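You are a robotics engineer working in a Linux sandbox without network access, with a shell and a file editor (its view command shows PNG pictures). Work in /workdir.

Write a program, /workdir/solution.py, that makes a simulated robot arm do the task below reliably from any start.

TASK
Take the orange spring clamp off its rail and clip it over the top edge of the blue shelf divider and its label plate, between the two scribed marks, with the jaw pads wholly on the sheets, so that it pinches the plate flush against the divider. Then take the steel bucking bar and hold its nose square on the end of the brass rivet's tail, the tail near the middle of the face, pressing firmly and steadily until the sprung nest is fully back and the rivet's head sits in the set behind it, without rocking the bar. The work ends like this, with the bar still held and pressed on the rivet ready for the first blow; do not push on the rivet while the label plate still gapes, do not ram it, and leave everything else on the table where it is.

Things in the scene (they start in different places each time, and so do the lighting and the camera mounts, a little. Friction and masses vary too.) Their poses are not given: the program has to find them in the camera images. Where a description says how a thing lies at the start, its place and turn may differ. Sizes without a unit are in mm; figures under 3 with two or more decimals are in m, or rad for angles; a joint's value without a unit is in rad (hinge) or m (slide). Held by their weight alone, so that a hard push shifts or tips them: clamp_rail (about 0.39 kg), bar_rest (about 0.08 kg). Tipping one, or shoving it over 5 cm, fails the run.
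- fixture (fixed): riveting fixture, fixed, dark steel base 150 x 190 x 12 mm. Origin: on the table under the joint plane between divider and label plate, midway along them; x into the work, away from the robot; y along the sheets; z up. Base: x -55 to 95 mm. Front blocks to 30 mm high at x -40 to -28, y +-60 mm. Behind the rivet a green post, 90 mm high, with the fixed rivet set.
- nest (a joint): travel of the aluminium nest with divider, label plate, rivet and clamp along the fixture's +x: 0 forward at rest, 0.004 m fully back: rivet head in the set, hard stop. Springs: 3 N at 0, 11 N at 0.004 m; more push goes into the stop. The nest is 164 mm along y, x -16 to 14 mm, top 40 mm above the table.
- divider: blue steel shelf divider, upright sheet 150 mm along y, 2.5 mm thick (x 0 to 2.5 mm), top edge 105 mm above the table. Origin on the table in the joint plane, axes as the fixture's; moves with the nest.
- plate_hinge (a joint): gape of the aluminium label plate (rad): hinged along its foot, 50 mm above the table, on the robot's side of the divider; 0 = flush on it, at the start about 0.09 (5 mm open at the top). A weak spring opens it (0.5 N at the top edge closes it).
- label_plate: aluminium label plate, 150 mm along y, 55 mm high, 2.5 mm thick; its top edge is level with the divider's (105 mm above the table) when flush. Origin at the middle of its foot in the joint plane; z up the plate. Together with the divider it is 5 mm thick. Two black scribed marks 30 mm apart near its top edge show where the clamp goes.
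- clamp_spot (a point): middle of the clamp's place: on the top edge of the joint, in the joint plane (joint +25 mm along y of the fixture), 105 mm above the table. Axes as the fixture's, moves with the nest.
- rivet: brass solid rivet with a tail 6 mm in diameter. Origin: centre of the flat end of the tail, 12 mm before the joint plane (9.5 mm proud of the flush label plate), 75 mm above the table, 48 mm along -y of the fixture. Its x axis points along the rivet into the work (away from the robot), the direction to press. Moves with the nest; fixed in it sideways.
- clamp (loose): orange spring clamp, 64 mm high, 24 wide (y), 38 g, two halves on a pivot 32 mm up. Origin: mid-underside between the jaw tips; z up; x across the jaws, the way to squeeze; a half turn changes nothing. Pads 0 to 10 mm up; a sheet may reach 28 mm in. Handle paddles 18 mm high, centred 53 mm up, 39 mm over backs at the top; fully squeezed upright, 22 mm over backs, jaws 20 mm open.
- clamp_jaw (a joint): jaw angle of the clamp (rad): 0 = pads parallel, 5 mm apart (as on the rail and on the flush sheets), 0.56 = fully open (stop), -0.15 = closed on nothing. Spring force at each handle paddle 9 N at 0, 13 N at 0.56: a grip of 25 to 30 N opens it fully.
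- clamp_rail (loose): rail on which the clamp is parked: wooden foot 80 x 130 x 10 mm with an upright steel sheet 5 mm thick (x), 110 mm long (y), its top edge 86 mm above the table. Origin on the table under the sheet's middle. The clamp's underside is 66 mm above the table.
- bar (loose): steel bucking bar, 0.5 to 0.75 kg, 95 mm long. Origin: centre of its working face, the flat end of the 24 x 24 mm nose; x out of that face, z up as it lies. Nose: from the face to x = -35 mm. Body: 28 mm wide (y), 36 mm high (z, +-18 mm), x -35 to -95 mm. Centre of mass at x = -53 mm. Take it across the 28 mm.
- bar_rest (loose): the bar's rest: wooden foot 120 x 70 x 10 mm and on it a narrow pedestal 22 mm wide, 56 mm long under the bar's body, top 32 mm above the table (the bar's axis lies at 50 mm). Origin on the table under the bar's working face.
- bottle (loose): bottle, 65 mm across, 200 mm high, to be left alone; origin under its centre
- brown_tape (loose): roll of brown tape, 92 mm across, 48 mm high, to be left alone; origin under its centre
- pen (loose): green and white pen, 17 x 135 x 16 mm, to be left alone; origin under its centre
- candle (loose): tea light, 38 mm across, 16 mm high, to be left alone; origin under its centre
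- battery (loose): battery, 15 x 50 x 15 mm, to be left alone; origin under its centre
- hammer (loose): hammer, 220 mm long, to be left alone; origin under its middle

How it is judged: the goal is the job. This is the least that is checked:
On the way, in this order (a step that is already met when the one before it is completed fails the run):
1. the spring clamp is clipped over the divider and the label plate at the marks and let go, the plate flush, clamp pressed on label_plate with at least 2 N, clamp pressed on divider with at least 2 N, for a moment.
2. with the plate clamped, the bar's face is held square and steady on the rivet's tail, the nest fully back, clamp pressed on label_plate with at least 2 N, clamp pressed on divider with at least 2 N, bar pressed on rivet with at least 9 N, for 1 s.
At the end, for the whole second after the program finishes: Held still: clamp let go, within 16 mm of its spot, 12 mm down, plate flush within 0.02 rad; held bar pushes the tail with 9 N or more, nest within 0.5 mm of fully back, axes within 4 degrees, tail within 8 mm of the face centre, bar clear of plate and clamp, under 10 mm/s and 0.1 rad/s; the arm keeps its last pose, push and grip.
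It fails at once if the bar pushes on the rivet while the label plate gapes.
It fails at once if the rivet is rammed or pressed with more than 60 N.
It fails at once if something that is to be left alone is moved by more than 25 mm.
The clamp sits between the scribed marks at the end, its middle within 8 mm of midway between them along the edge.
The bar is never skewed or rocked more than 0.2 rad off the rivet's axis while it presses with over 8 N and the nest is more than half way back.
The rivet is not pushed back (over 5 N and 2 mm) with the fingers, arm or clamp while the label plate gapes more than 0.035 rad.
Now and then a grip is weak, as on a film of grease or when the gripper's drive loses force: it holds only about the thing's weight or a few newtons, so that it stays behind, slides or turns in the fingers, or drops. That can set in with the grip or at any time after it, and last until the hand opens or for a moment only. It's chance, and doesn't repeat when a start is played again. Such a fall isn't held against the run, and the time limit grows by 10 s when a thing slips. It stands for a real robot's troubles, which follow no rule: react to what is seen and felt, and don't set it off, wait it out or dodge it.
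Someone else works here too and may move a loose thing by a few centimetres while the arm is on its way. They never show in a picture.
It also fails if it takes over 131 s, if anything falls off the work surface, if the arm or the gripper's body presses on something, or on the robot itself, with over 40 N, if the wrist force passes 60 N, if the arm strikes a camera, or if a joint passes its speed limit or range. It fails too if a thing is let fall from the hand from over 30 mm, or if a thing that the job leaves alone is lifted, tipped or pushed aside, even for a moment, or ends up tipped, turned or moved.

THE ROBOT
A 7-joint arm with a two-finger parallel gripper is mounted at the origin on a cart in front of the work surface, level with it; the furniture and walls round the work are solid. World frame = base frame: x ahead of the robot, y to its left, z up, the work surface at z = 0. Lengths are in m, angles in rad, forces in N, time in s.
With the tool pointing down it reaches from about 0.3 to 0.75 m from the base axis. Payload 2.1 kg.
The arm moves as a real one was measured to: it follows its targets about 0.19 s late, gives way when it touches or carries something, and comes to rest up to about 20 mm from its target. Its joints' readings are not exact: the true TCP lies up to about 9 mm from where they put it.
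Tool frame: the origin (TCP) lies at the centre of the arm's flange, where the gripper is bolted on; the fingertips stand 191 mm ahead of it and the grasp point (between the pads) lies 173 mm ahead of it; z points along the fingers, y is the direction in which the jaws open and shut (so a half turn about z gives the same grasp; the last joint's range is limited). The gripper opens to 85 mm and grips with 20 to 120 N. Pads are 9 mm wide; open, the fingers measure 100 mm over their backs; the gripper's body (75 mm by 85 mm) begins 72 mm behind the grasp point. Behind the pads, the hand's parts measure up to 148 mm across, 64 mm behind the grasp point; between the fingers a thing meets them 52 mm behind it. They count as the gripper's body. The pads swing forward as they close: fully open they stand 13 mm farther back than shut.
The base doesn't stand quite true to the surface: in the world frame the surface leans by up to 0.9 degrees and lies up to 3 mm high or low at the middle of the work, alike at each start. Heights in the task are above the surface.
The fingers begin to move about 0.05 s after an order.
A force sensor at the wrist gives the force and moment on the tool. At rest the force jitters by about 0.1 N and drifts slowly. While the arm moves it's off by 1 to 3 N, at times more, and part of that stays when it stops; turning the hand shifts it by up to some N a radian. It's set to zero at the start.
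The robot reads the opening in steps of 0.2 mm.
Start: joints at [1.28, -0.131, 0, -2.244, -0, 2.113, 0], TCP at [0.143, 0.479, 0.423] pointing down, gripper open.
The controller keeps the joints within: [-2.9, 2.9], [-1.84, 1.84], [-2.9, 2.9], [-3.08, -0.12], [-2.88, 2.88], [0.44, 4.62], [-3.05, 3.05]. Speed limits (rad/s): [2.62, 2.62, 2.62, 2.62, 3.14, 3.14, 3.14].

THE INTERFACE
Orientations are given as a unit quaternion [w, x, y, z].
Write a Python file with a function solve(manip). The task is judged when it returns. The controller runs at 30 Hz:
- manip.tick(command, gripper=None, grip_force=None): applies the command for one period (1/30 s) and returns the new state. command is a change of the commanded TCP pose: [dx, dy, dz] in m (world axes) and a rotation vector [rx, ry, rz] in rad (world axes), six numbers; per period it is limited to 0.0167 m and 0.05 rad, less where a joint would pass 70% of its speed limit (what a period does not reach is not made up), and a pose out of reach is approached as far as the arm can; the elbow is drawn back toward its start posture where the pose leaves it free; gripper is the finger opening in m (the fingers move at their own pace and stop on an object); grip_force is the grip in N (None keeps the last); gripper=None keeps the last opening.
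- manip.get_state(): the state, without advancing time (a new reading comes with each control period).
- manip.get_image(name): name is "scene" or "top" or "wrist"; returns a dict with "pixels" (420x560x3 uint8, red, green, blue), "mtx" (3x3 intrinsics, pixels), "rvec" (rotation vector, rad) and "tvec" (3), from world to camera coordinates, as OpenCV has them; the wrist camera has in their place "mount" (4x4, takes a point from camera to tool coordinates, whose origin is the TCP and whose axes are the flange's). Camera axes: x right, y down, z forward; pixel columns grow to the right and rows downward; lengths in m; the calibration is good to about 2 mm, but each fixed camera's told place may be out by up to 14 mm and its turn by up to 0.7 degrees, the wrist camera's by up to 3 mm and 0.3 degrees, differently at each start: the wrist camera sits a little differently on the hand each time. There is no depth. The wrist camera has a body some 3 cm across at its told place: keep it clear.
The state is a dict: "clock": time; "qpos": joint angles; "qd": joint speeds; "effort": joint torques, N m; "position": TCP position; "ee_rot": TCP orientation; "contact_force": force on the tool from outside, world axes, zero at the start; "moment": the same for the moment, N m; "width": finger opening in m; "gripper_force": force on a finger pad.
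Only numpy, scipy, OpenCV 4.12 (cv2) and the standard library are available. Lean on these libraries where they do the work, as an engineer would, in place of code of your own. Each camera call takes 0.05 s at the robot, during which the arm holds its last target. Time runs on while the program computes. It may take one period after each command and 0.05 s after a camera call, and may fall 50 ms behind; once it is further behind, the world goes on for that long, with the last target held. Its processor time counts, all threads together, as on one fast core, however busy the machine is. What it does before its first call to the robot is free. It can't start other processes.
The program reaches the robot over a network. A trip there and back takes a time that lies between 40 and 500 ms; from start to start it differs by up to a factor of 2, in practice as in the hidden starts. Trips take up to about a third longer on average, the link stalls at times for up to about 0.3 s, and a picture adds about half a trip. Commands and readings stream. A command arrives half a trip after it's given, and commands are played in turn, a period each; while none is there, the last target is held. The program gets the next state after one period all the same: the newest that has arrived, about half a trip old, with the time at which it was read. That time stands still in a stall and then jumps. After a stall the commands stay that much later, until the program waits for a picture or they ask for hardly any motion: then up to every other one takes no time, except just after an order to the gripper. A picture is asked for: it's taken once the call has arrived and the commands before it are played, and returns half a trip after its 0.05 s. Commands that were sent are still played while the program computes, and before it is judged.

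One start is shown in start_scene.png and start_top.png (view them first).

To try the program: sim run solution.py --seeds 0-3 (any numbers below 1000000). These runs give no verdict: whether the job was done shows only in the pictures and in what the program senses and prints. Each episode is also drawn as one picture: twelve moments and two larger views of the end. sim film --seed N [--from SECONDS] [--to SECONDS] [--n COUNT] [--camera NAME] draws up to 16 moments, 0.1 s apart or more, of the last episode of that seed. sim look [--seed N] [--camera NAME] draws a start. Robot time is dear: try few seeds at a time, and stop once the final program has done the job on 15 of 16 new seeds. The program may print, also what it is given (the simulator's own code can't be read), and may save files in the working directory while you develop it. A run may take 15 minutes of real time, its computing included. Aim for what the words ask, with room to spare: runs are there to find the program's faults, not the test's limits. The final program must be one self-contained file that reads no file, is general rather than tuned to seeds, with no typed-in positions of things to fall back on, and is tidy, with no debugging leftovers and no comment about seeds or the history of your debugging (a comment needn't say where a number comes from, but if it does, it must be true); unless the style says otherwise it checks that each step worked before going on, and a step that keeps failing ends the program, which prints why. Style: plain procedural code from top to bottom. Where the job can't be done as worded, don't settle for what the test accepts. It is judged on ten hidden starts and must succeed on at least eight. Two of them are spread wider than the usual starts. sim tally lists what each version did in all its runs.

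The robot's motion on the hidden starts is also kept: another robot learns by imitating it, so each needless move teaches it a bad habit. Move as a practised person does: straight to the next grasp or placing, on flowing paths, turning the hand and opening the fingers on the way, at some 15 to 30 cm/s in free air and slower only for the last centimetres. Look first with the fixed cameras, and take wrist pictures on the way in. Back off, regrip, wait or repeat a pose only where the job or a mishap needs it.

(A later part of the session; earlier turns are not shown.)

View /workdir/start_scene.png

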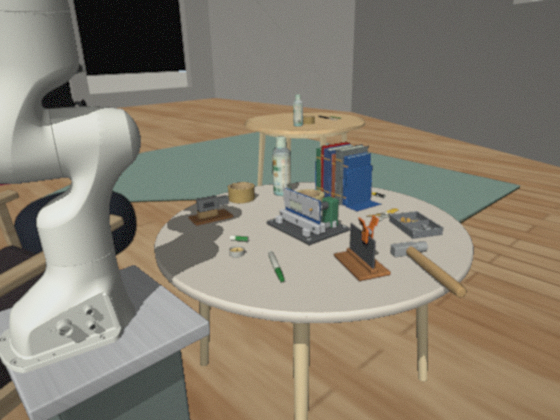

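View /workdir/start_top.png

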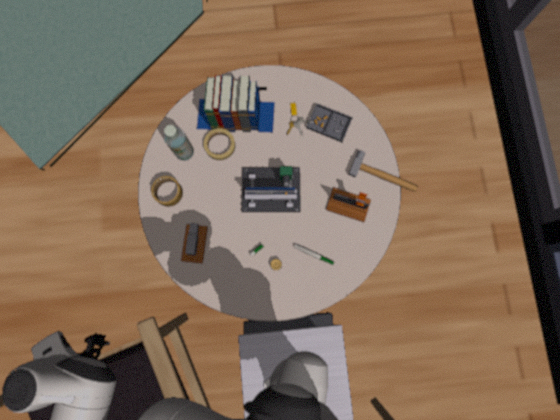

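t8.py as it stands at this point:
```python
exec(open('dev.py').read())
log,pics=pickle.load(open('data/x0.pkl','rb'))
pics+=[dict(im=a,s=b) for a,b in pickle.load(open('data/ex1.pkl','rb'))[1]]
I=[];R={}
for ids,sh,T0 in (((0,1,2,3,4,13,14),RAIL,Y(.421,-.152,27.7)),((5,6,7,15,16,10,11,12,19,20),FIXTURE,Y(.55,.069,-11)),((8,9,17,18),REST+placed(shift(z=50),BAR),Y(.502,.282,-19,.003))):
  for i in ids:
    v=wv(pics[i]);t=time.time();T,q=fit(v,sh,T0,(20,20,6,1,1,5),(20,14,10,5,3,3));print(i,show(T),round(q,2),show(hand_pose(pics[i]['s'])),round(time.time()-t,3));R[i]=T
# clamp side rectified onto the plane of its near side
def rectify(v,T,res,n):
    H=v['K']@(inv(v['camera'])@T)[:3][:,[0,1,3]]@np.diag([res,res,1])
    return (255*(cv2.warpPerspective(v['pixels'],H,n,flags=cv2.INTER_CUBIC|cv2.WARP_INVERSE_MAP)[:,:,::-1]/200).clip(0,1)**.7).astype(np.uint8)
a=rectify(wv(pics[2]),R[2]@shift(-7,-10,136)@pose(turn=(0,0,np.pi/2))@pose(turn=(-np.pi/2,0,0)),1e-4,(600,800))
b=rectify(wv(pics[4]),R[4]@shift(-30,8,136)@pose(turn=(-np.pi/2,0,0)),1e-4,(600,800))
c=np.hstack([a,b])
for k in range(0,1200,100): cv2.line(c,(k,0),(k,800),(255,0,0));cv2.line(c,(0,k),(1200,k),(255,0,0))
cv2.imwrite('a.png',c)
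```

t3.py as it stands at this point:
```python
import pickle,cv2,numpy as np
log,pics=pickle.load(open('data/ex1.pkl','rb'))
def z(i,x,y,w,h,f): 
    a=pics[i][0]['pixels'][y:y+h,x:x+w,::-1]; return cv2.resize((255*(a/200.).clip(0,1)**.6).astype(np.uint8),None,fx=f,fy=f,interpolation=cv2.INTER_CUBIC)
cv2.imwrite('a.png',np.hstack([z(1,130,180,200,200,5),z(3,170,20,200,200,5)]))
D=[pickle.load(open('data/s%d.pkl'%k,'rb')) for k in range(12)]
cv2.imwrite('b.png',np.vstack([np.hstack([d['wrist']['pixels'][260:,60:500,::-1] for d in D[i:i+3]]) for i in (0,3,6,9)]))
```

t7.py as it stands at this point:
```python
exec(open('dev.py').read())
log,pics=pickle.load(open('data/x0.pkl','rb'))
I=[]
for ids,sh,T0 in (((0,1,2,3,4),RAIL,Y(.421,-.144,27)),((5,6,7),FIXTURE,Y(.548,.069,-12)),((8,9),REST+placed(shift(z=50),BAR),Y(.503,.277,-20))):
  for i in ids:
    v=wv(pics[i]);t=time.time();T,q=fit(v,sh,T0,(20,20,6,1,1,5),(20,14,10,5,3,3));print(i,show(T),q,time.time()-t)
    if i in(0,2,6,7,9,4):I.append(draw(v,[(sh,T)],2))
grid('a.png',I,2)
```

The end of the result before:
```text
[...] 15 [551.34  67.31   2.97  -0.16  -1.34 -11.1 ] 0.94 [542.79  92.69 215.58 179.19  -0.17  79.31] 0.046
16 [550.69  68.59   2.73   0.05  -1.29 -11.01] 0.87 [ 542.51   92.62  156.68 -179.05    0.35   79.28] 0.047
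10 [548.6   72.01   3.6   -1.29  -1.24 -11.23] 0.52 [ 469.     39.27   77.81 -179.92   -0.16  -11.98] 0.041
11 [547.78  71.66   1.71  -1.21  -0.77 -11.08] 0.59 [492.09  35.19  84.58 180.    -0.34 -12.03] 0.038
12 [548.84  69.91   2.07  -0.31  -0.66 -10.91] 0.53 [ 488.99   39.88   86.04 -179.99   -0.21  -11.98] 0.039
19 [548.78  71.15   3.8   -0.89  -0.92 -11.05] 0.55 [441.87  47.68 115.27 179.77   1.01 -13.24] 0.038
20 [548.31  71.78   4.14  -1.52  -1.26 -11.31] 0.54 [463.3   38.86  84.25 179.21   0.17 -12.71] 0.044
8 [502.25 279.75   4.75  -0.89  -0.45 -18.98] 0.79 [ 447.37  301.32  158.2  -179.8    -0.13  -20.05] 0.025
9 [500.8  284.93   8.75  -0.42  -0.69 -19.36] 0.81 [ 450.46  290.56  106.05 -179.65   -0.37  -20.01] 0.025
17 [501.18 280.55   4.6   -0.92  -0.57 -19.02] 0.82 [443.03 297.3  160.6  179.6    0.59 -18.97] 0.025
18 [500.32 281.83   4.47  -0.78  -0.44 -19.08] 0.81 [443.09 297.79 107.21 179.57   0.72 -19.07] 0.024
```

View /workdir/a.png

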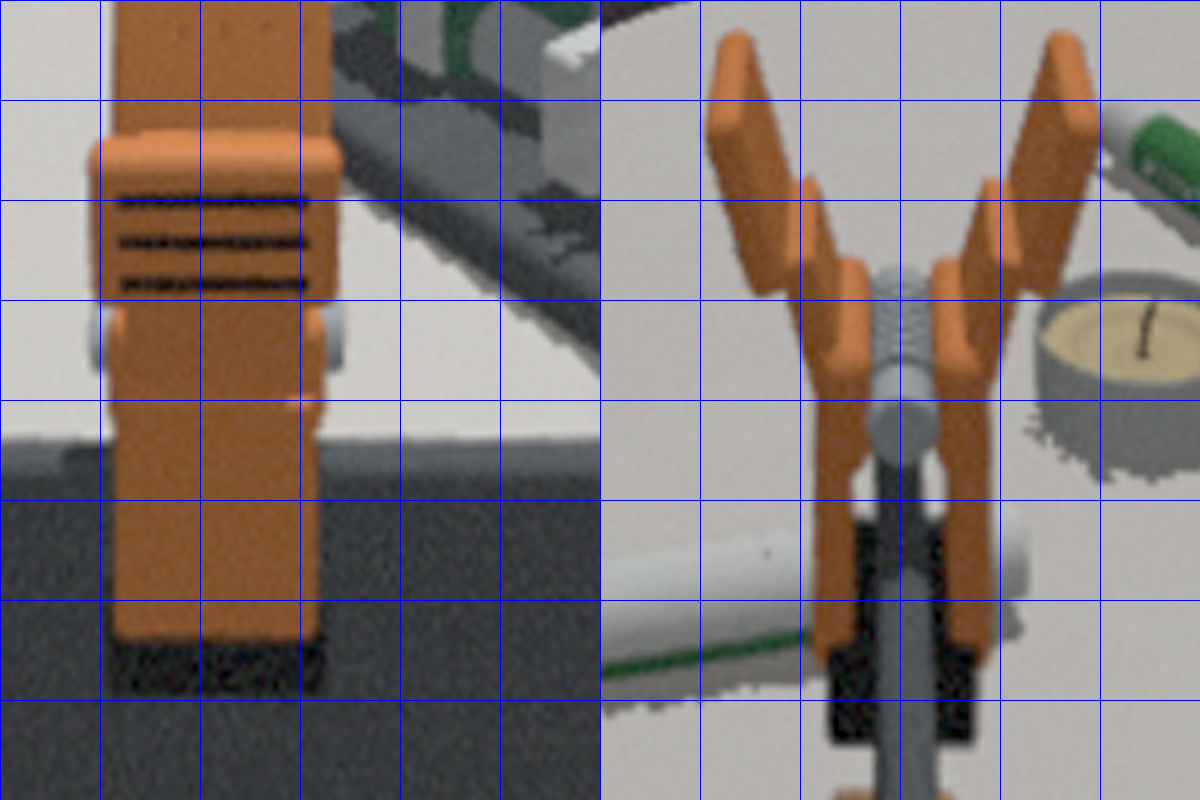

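```bash
cd /workdir; cat > bundle.py <<'E'
from scipy.spatial import cKDTree
def bundle(make,p0,sig,views,poses,spread,its=(6,4,3,3,2,2)):
    """make(p,k)->shape for view k"""
    names=list(p0); p=dict(p0); poses=list(poses); P0=list(poses); n=len(names); sc=np.r_[np.array(spread[:3])*MM,np.radians(spread[3:])]; X=np.zeros((len(views),6))
    for reach in its:
        A=[];B=[]
        for k,v in enumerate(views):
            Tk=lambda x:P0[k]@pose(x[:3]*sc[:3],x[3:]*sc[3:])
            pts,uv,nr,c=outline(v,make(p,k),Tk(X[k]),.0021); off,cl=find_edges(v,uv,nr,c,reach); J=np.zeros((len(uv),n+6*len(views)))
            def d(sh,T,e):
                u2=outline(v,sh,T,.0021)[1]; dd,ii=cKDTree(u2).query(uv); return np.where(dd<.1,((u2[ii]-uv)*nr).sum(1)/e,0)
            for j,nm in enumerate(names): J[:,j]=d(make({**p,nm:p[nm]+1e-3},k),Tk(X[k]),1e-3)
            for j in range(6): J[:,n+6*k+j]=d(make(p,k),Tk(X[k]+1e-4*np.eye(6)[j]),1e-4)
            w=np.sqrt(cl/(1+(off/(reach*.25))**2)); A.append(J*w[:,None]);B.append(off*w)
        s=np.r_[[1/sig.get(m,sig['*']) for m in names],np.ones(6*len(views))]
        cur=np.r_[[p[m]-p0[m] for m in names],X.ravel()]
        AA=np.vstack(A+[np.diag(s)]);dx=np.linalg.lstsq(AA,np.r_[np.concatenate(B),-s*cur],rcond=None)[0]
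        for j,m in enumerate(names): p[m]+=dx[j]
        X+=dx[n:].reshape(-1,6)
    sd=np.sqrt(np.diag(inv(AA.T@AA)))*.4
    print({m:'%.2f(%.2f)'%(p[m],sd[j]) for j,m in enumerate(names)})
    return p,[P0[k]@pose(x[:3]*sc[:3],x[3:]*sc[3:]) for k,x in enumerate(X)]
E
cat > t9.py <<'E'
exec(open('t8.py').read().split('# clamp side')[0].replace('print(','(')); exec(open('bundle.py').read())
def cl(p):
    o=[]
    for s in (0,np.pi):
        h=shift(0,p['y'],66)@pose(turn=(0,0,s)); t=h@shift(z=32)@pose(turn=(0,p['a'],0))
        o+=[box((2.5,p['px']),(-p['py'],p['py']),(0,10),.5,DARK,h),box((p['j0'],p['j1']),(-p['jy'],p['jy']),(p['jz0'],p['jz1']),1,ORANGE,h),
            box((p['n0'],p['n1']),(-p['jy'],p['jy']),(0,p['nz']),1,ORANGE,t),box((p['h0'],p['h1']),(-p['hy'],p['hy']),(p['hz0'],p['hz1']),1.3,ORANGE,t)]
    return o
mk=lambda p,k:[box((-40,40),(-65,65),(0,10),p['r'],WARM),box((-2.5,2.5),(-55,55),(20,86),p['rs'],COOL)]+cl(p)
ids=(0,1,2,3,4,13,14);V=[wv(pics[i]) for i in ids]
p,T=bundle(mk,dict(r=3,rs=1,y=11.5,a=.28,px=7.5,py=10.5,j0=4.5,j1=8.5,jy=10,jz0=5,jz1=37,n0=4,n1=7.5,nz=15,h0=7,h1=11,hy=12,hz0=14,hz1=32),{'*':2,'a':.003},V,[R[i] for i in ids],(20,20,6,1,1,5))
for t in T: print(show(t))
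I=[draw(V[k],[(mk(p,k),T[k])],5,(190,y,180,150)) for k,y in((1,170),(2,180),(3,130),(4,170))]
grid('a.png',I,2)
mk=lambda p,k:[box((-55, 95), (-95, 95), (0, 12), p['r'], COOL),box((-16, 14), (-82, 82), (p['n0'], 40), p['rn'], LIGHT),box((0, 2.5), (-75, 75), (40, 105), p['rd'], COOL),box((-7.5, -2.5), (-75, 75), (50, 105), 0, None),
           box((p['g0'], p['g1']), (-48-p['gw'], -48+p['gw']), (12, 90), p['rg'], GREEN)]+[box((-40, -28), (y-p['bw'], y+p['bw']), (12, 30), p['rb'], LIGHT) for y in(-60,60)]+[box((p['b0'],p['b0']+12), (60-p['bw'], 60+p['bw']), (12, 30), p['rb'], LIGHT)]
ids=(5,6,7,15,16);V=[wv(pics[i]) for i in ids]
p,T=bundle(mk,dict(r=3,n0=14,rn=2,rd=.5,g0=50,g1=76,gw=20,rg=3,bw=9,rb=2,b0=58),{'*':2},V,[R[i] for i in ids],(20,20,6,1,1,5))
for t in T: print(show(t))
mk=lambda p,k:[box((p['x']-120,p['x']),(-35,35),(0,10),p['r'],WARM)]+placed(shift(0,p['y'],50),[box((-95, -35), (-14, 14), (-18, 18), p['rb'], COOL),box((-37, 0), (-12, 12), (-12, 12), p['rn'], COOL)])
ids=(8,9,17,18);V=[wv(pics[i]) for i in ids]
p,T=bundle(mk,dict(r=3,x=5,y=0,rb=3,rn=2),{'*':2},V,[R[i] for i in ids],(20,20,6,1,1,5))
for t in T: print(show(t))
# pads
mk=lambda p,k:[box((-p['a'],p['a']),sorted((s*(W[k]+p['o']),s*(W[k]+p['t']))),(p['z%d'%round(W[k]*2)]-p['l'],p['z%d'%round(W[k]*2)]),0,DARK) for s in (1,-1)]
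ids=(0,1,2,3,4,5,6,7,8,9,13,14,15,17,18);V=[make_view(pics[i]['im'],pics[i]['im']['mount']) for i in ids];W=[pics[i]['s']['width']*500 for i in ids];print(np.array(W)*2)
I=[draw(V[k],[(fingers(W[k]/500),np.eye(4))],4,(100,260,360,130)) for k in (0,2,5,6)];grid('b.png',I,1)
E
python3 t9.py
```

View /workdir/a.png

View /workdir/b.png

```text
{'r': '3.22(0.12)', 'rs': '1.48(0.08)', 'y': '11.56(0.05)', 'a': '0.28(0.00)', 'px': '7.25(0.04)', 'py': '10.75(0.07)', 'j0': '3.23(0.04)', 'j1': '8.74(0.02)', 'jy': '10.08(0.04)', 'jz0': '6.80(0.11)', 'jz1': '37.03(0.80)', 'n0': '2.99(0.03)', 'n1': '7.62(0.07)', 'nz': '13.98(0.20)', 'h0': '7.19(0.05)', 'h1': '10.97(0.04)', 'hy': '11.96(0.03)', 'hz0': '15.40(0.12)', 'hz1': '32.89(0.08)'}
[ 421.72 -152.86   -1.35   -0.57   -0.66   27.82]
[ 422.3  -152.02    0.19   -0.62   -0.69   27.83]
[ 420.69 -153.39   -0.61   -1.12    0.51   27.61]
[ 421.95 -152.97   -0.47   -0.94   -0.49   27.62]
[ 417.37 -154.9    -1.75   -0.48   -0.63   27.29]
[ 421.89 -154.5    -0.57   -0.72   -0.57   27.68]
[ 421.74 -152.79   -0.26   -0.56   -0.64   27.79]
{'r': '3.54(0.13)', 'n0': '14.94(0.14)', 'rn': '4.72(0.19)', 'rd': '1.79(0.07)', 'g0': '48.91(0.10)', 'g1': '76.01(0.08)', 'gw': '19.68(0.03)', 'rg': '1.57(0.21)', 'bw': '10.12(0.05)', 'rb': '3.60(0.13)', 'b0': '55.47(0.09)'}
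[551.31  67.3    3.06   0.14  -1.26 -11.05]
[550.78  70.77   3.67   0.28  -1.33 -11.  ]
[547.67  71.37   2.63  -0.6   -0.15 -11.13]
[551.32  67.28   3.47  -0.09  -1.35 -11.1 ]
[550.66  68.58   3.14   0.1   -1.31 -11.01]
{'r': '3.42(0.26)', 'x': '5.03(0.10)', 'y': '1.74(0.11)', 'rb': '3.76(0.18)', 'rn': '1.44(0.27)'}
[502.24 279.94   5.29   0.53  -0.71 -18.82]
[500.88 285.26   9.01   0.99  -0.94 -19.05]
[501.17 280.73   5.16   0.51  -0.88 -18.89]
[500.37 282.06   4.74   0.59  -0.66 -18.84]
[59.95 59.95 85.01 85.01 85.01 40.02 22.05 85.01 59.95 59.95 85.47 59.95 22.05 85.01 59.95]
```

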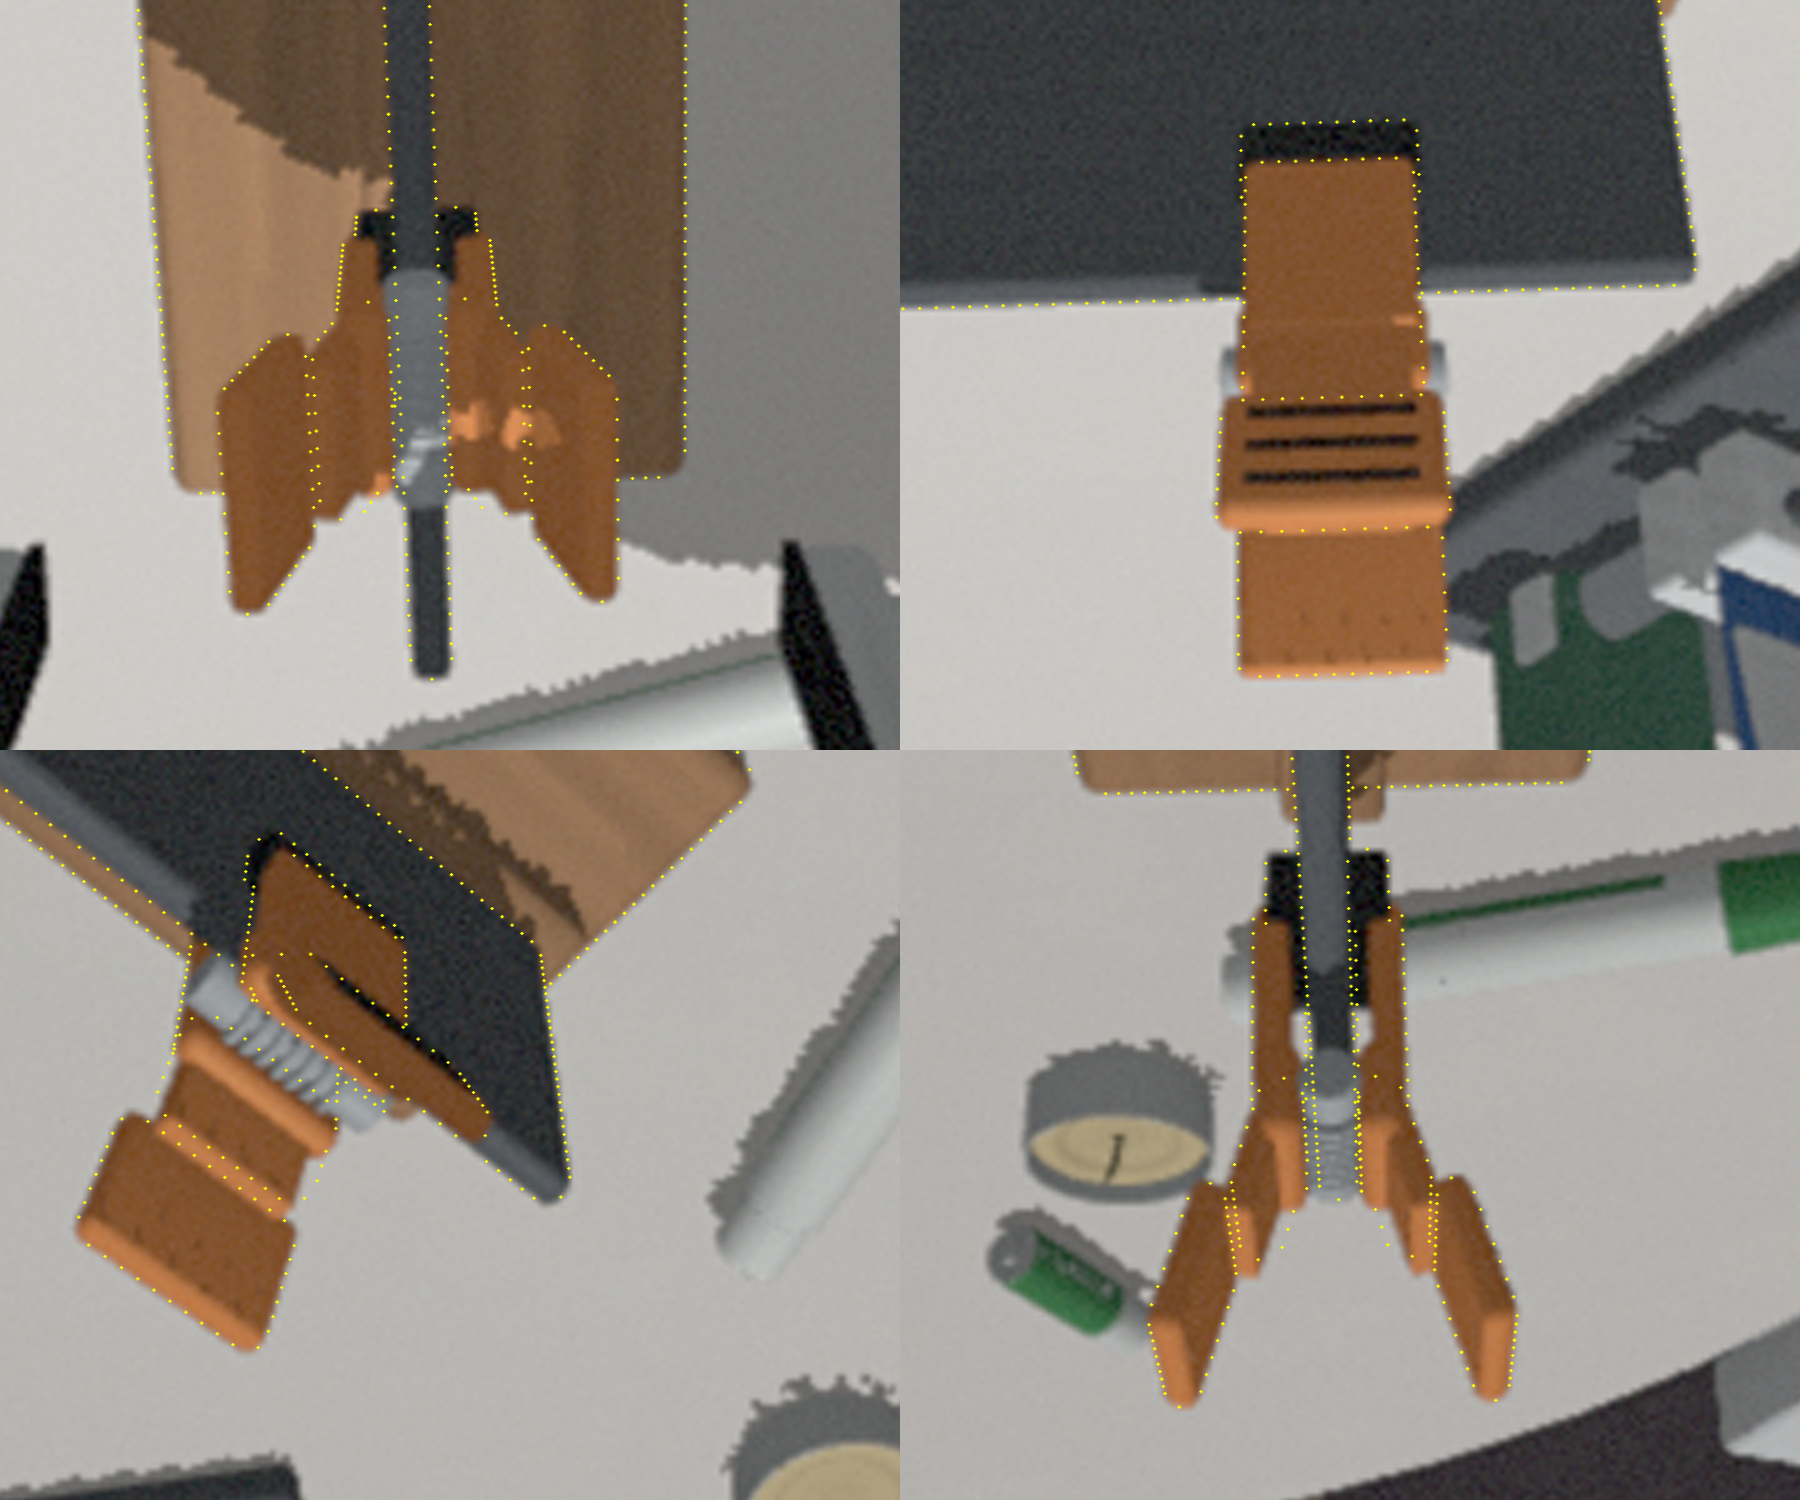

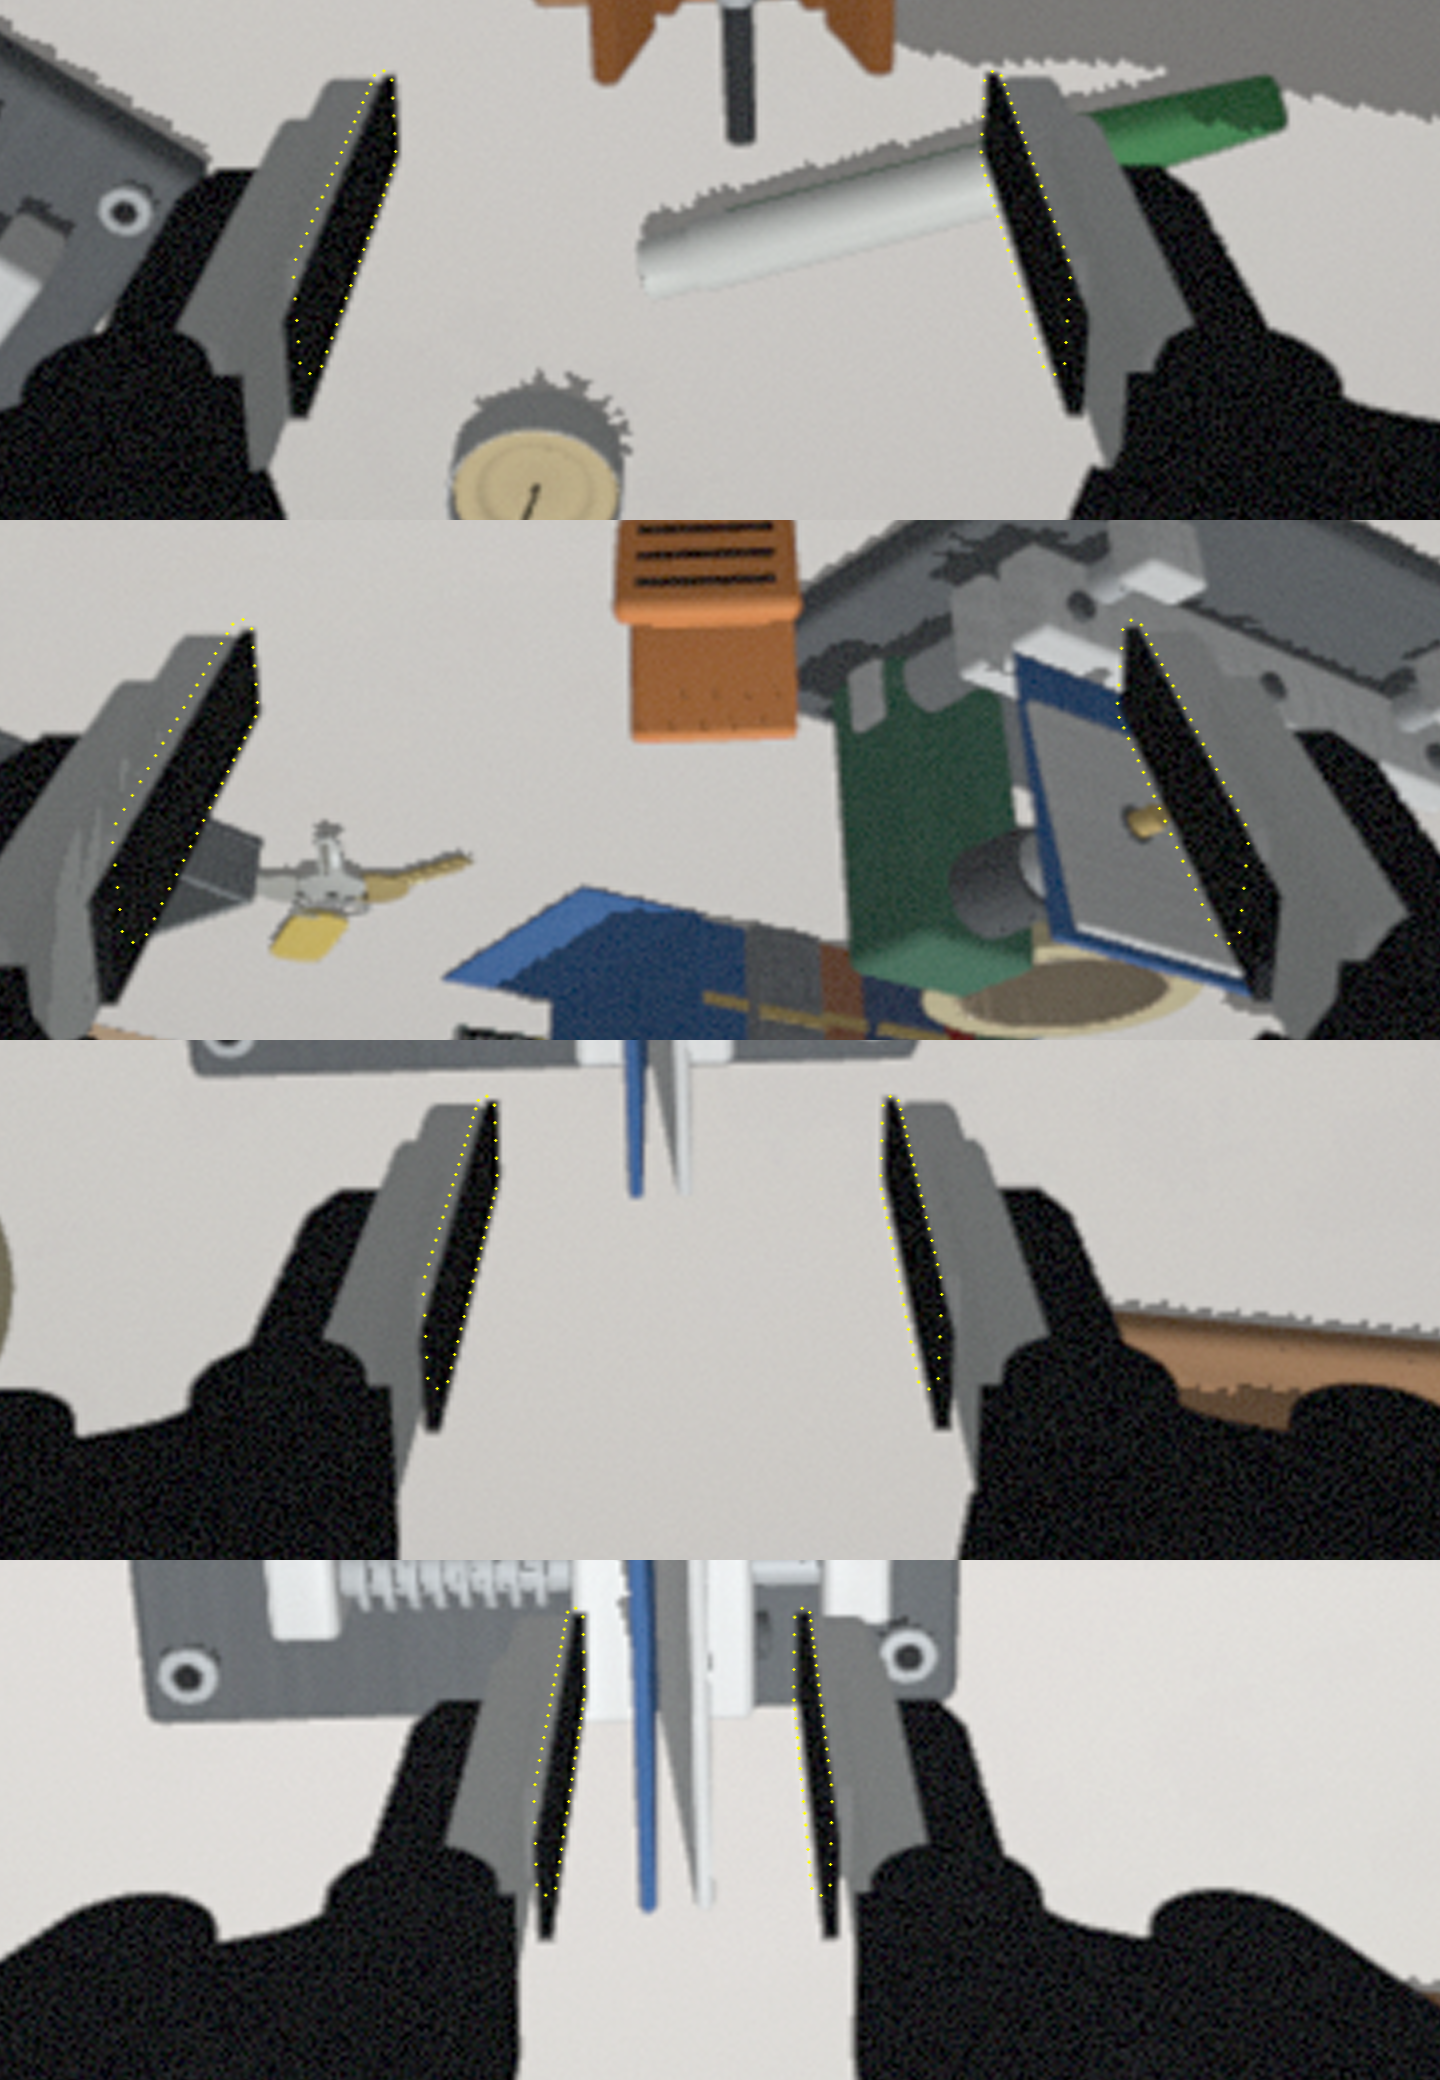

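```bash
cd /workdir; cat > t10.py <<'E'
exec(open('dev.py').read()); exec(open('bundle.py').read())
D=[pickle.load(open('data/s%d.pkl'%k,'rb')) for k in range(12)]
V=[make_view(d['wrist'],d['wrist']['mount']) for d in D];W=[d['state']['width']*500 for d in D]
mk=lambda p,k:[box((-p['a'],p['a']),sorted((s*(W[k]+p['o']),s*(W[k]+p['o']+p['t']))),(p['z']-p['l'],p['z']),0,DARK) for s in (1,-1)]
p0=dict(a=4.5,o=0,t=1.2,z=178,l=42)
T=[fit(v,mk(p0,k),np.eye(4),(2,2,2,.01,.01,.01),(8,6,4,3),spacing=.002) for k,v in enumerate(V)]
for t,q in T: print(show(t),q)
p,T=bundle(mk,p0,{'*':3,'o':.1},V,[t for t,q in T],(2,2,2,.01,.01,.1));print(np.array([show(t) for t in T]),np.mean([show(t) for t in T],0))
log,pics=pickle.load(open('data/x0.pkl','rb'))
for i in (0,1,2,3,5,6,8):
    W[0]=pics[i]['s']['width']*500; v=make_view(pics[i]['im'],pics[i]['im']['mount'])
    t,q=fit(v,mk(p,0),shift(z=13*(1-(W[0]/42.7)**2.5)),(2,2,2,.01,.01,.1),(8,6,4,3),spacing=.002);print(W[0]*2,show(t),q)
grid('b.png',[draw(V[k],[(mk(p,1),T[k])],3,(100,260,360,130)) for k in range(8)],2)
E
python3 t10.py
```

View /workdir/b.png

```text
[ 0.33 -0.48 -2.75 -0.    0.    0.  ] 0.89
[-0.12  2.46 -2.39 -0.    0.   -0.  ] 0.85
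[ 0.9   0.15 -1.41  0.    0.    0.  ] 0.88
[-1.45  0.41 -3.13 -0.   -0.    0.  ] 0.88
[-1.81  0.4   0.3  -0.   -0.   -0.  ] 0.84
[-3.38 -0.16 -0.53  0.   -0.    0.  ] 0.9
[-1.19 -0.44 -2.11 -0.   -0.   -0.  ] 0.88
[-1.17  1.25 -2.56 -0.    0.   -0.  ] 0.88
[-0.6   1.61 -2.43  0.   -0.    0.  ] 0.9
[-1.32 -0.71 -2.71  0.   -0.   -0.  ] 0.87
[ 0.46  2.34 -0.44 -0.    0.   -0.  ] 0.86
[ 1.09 -0.33 -0.86  0.    0.    0.  ] 0.89
{'a': '4.41(0.02)', 'o': '-0.02(0.04)', 't': '1.31(0.02)', 'z': '180.26(0.27)', 'l': '44.46(0.07)'}
[[ 0.41 -0.45 -2.52 -0.    0.   -0.03]
 [-0.04  2.49 -2.15 -0.    0.   -0.03]
 [ 0.99  0.13 -1.22  0.    0.    0.03]
 [-1.38  0.42 -2.9  -0.   -0.   -0.02]
 [-1.74  0.43  0.65 -0.   -0.   -0.04]
 [-3.32 -0.16 -0.28  0.   -0.    0.01]
 [-1.13 -0.43 -3.78 -0.   -0.   -0.02]
 [-1.09  1.28 -2.38 -0.    0.   -0.03]
 [-0.52  1.6  -2.26  0.    0.    0.03]
 [-1.26 -0.7  -2.4   0.   -0.   -0.  ]
 [ 0.54  2.37 -0.18 -0.   -0.   -0.03]
 [ 1.16 -0.34 -0.62  0.    0.    0.01]] [-0.62  0.55 -1.67 -0.   -0.   -0.01]
59.94700000000001 [ 0.18 -0.44  5.37 -0.    0.   -0.01] 1.0
59.94700000000001 [ 0.17 -0.44  5.44 -0.    0.   -0.02] 1.0
85.013 [ 0.35 -0.46 -2.4  -0.    0.   -0.03] 1.0
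85.013 [ 0.33 -0.49 -2.38 -0.    0.   -0.04] 0.9907407407407407
40.015 [ 0.21 -0.42  9.   -0.    0.   -0.01] 1.0
22.046000000000003 [ 0.16 -0.4  10.47 -0.   -0.   -0.01] 1.0
59.94700000000001 [ 0.17 -0.44  5.35 -0.    0.   -0.02] 1.0
```

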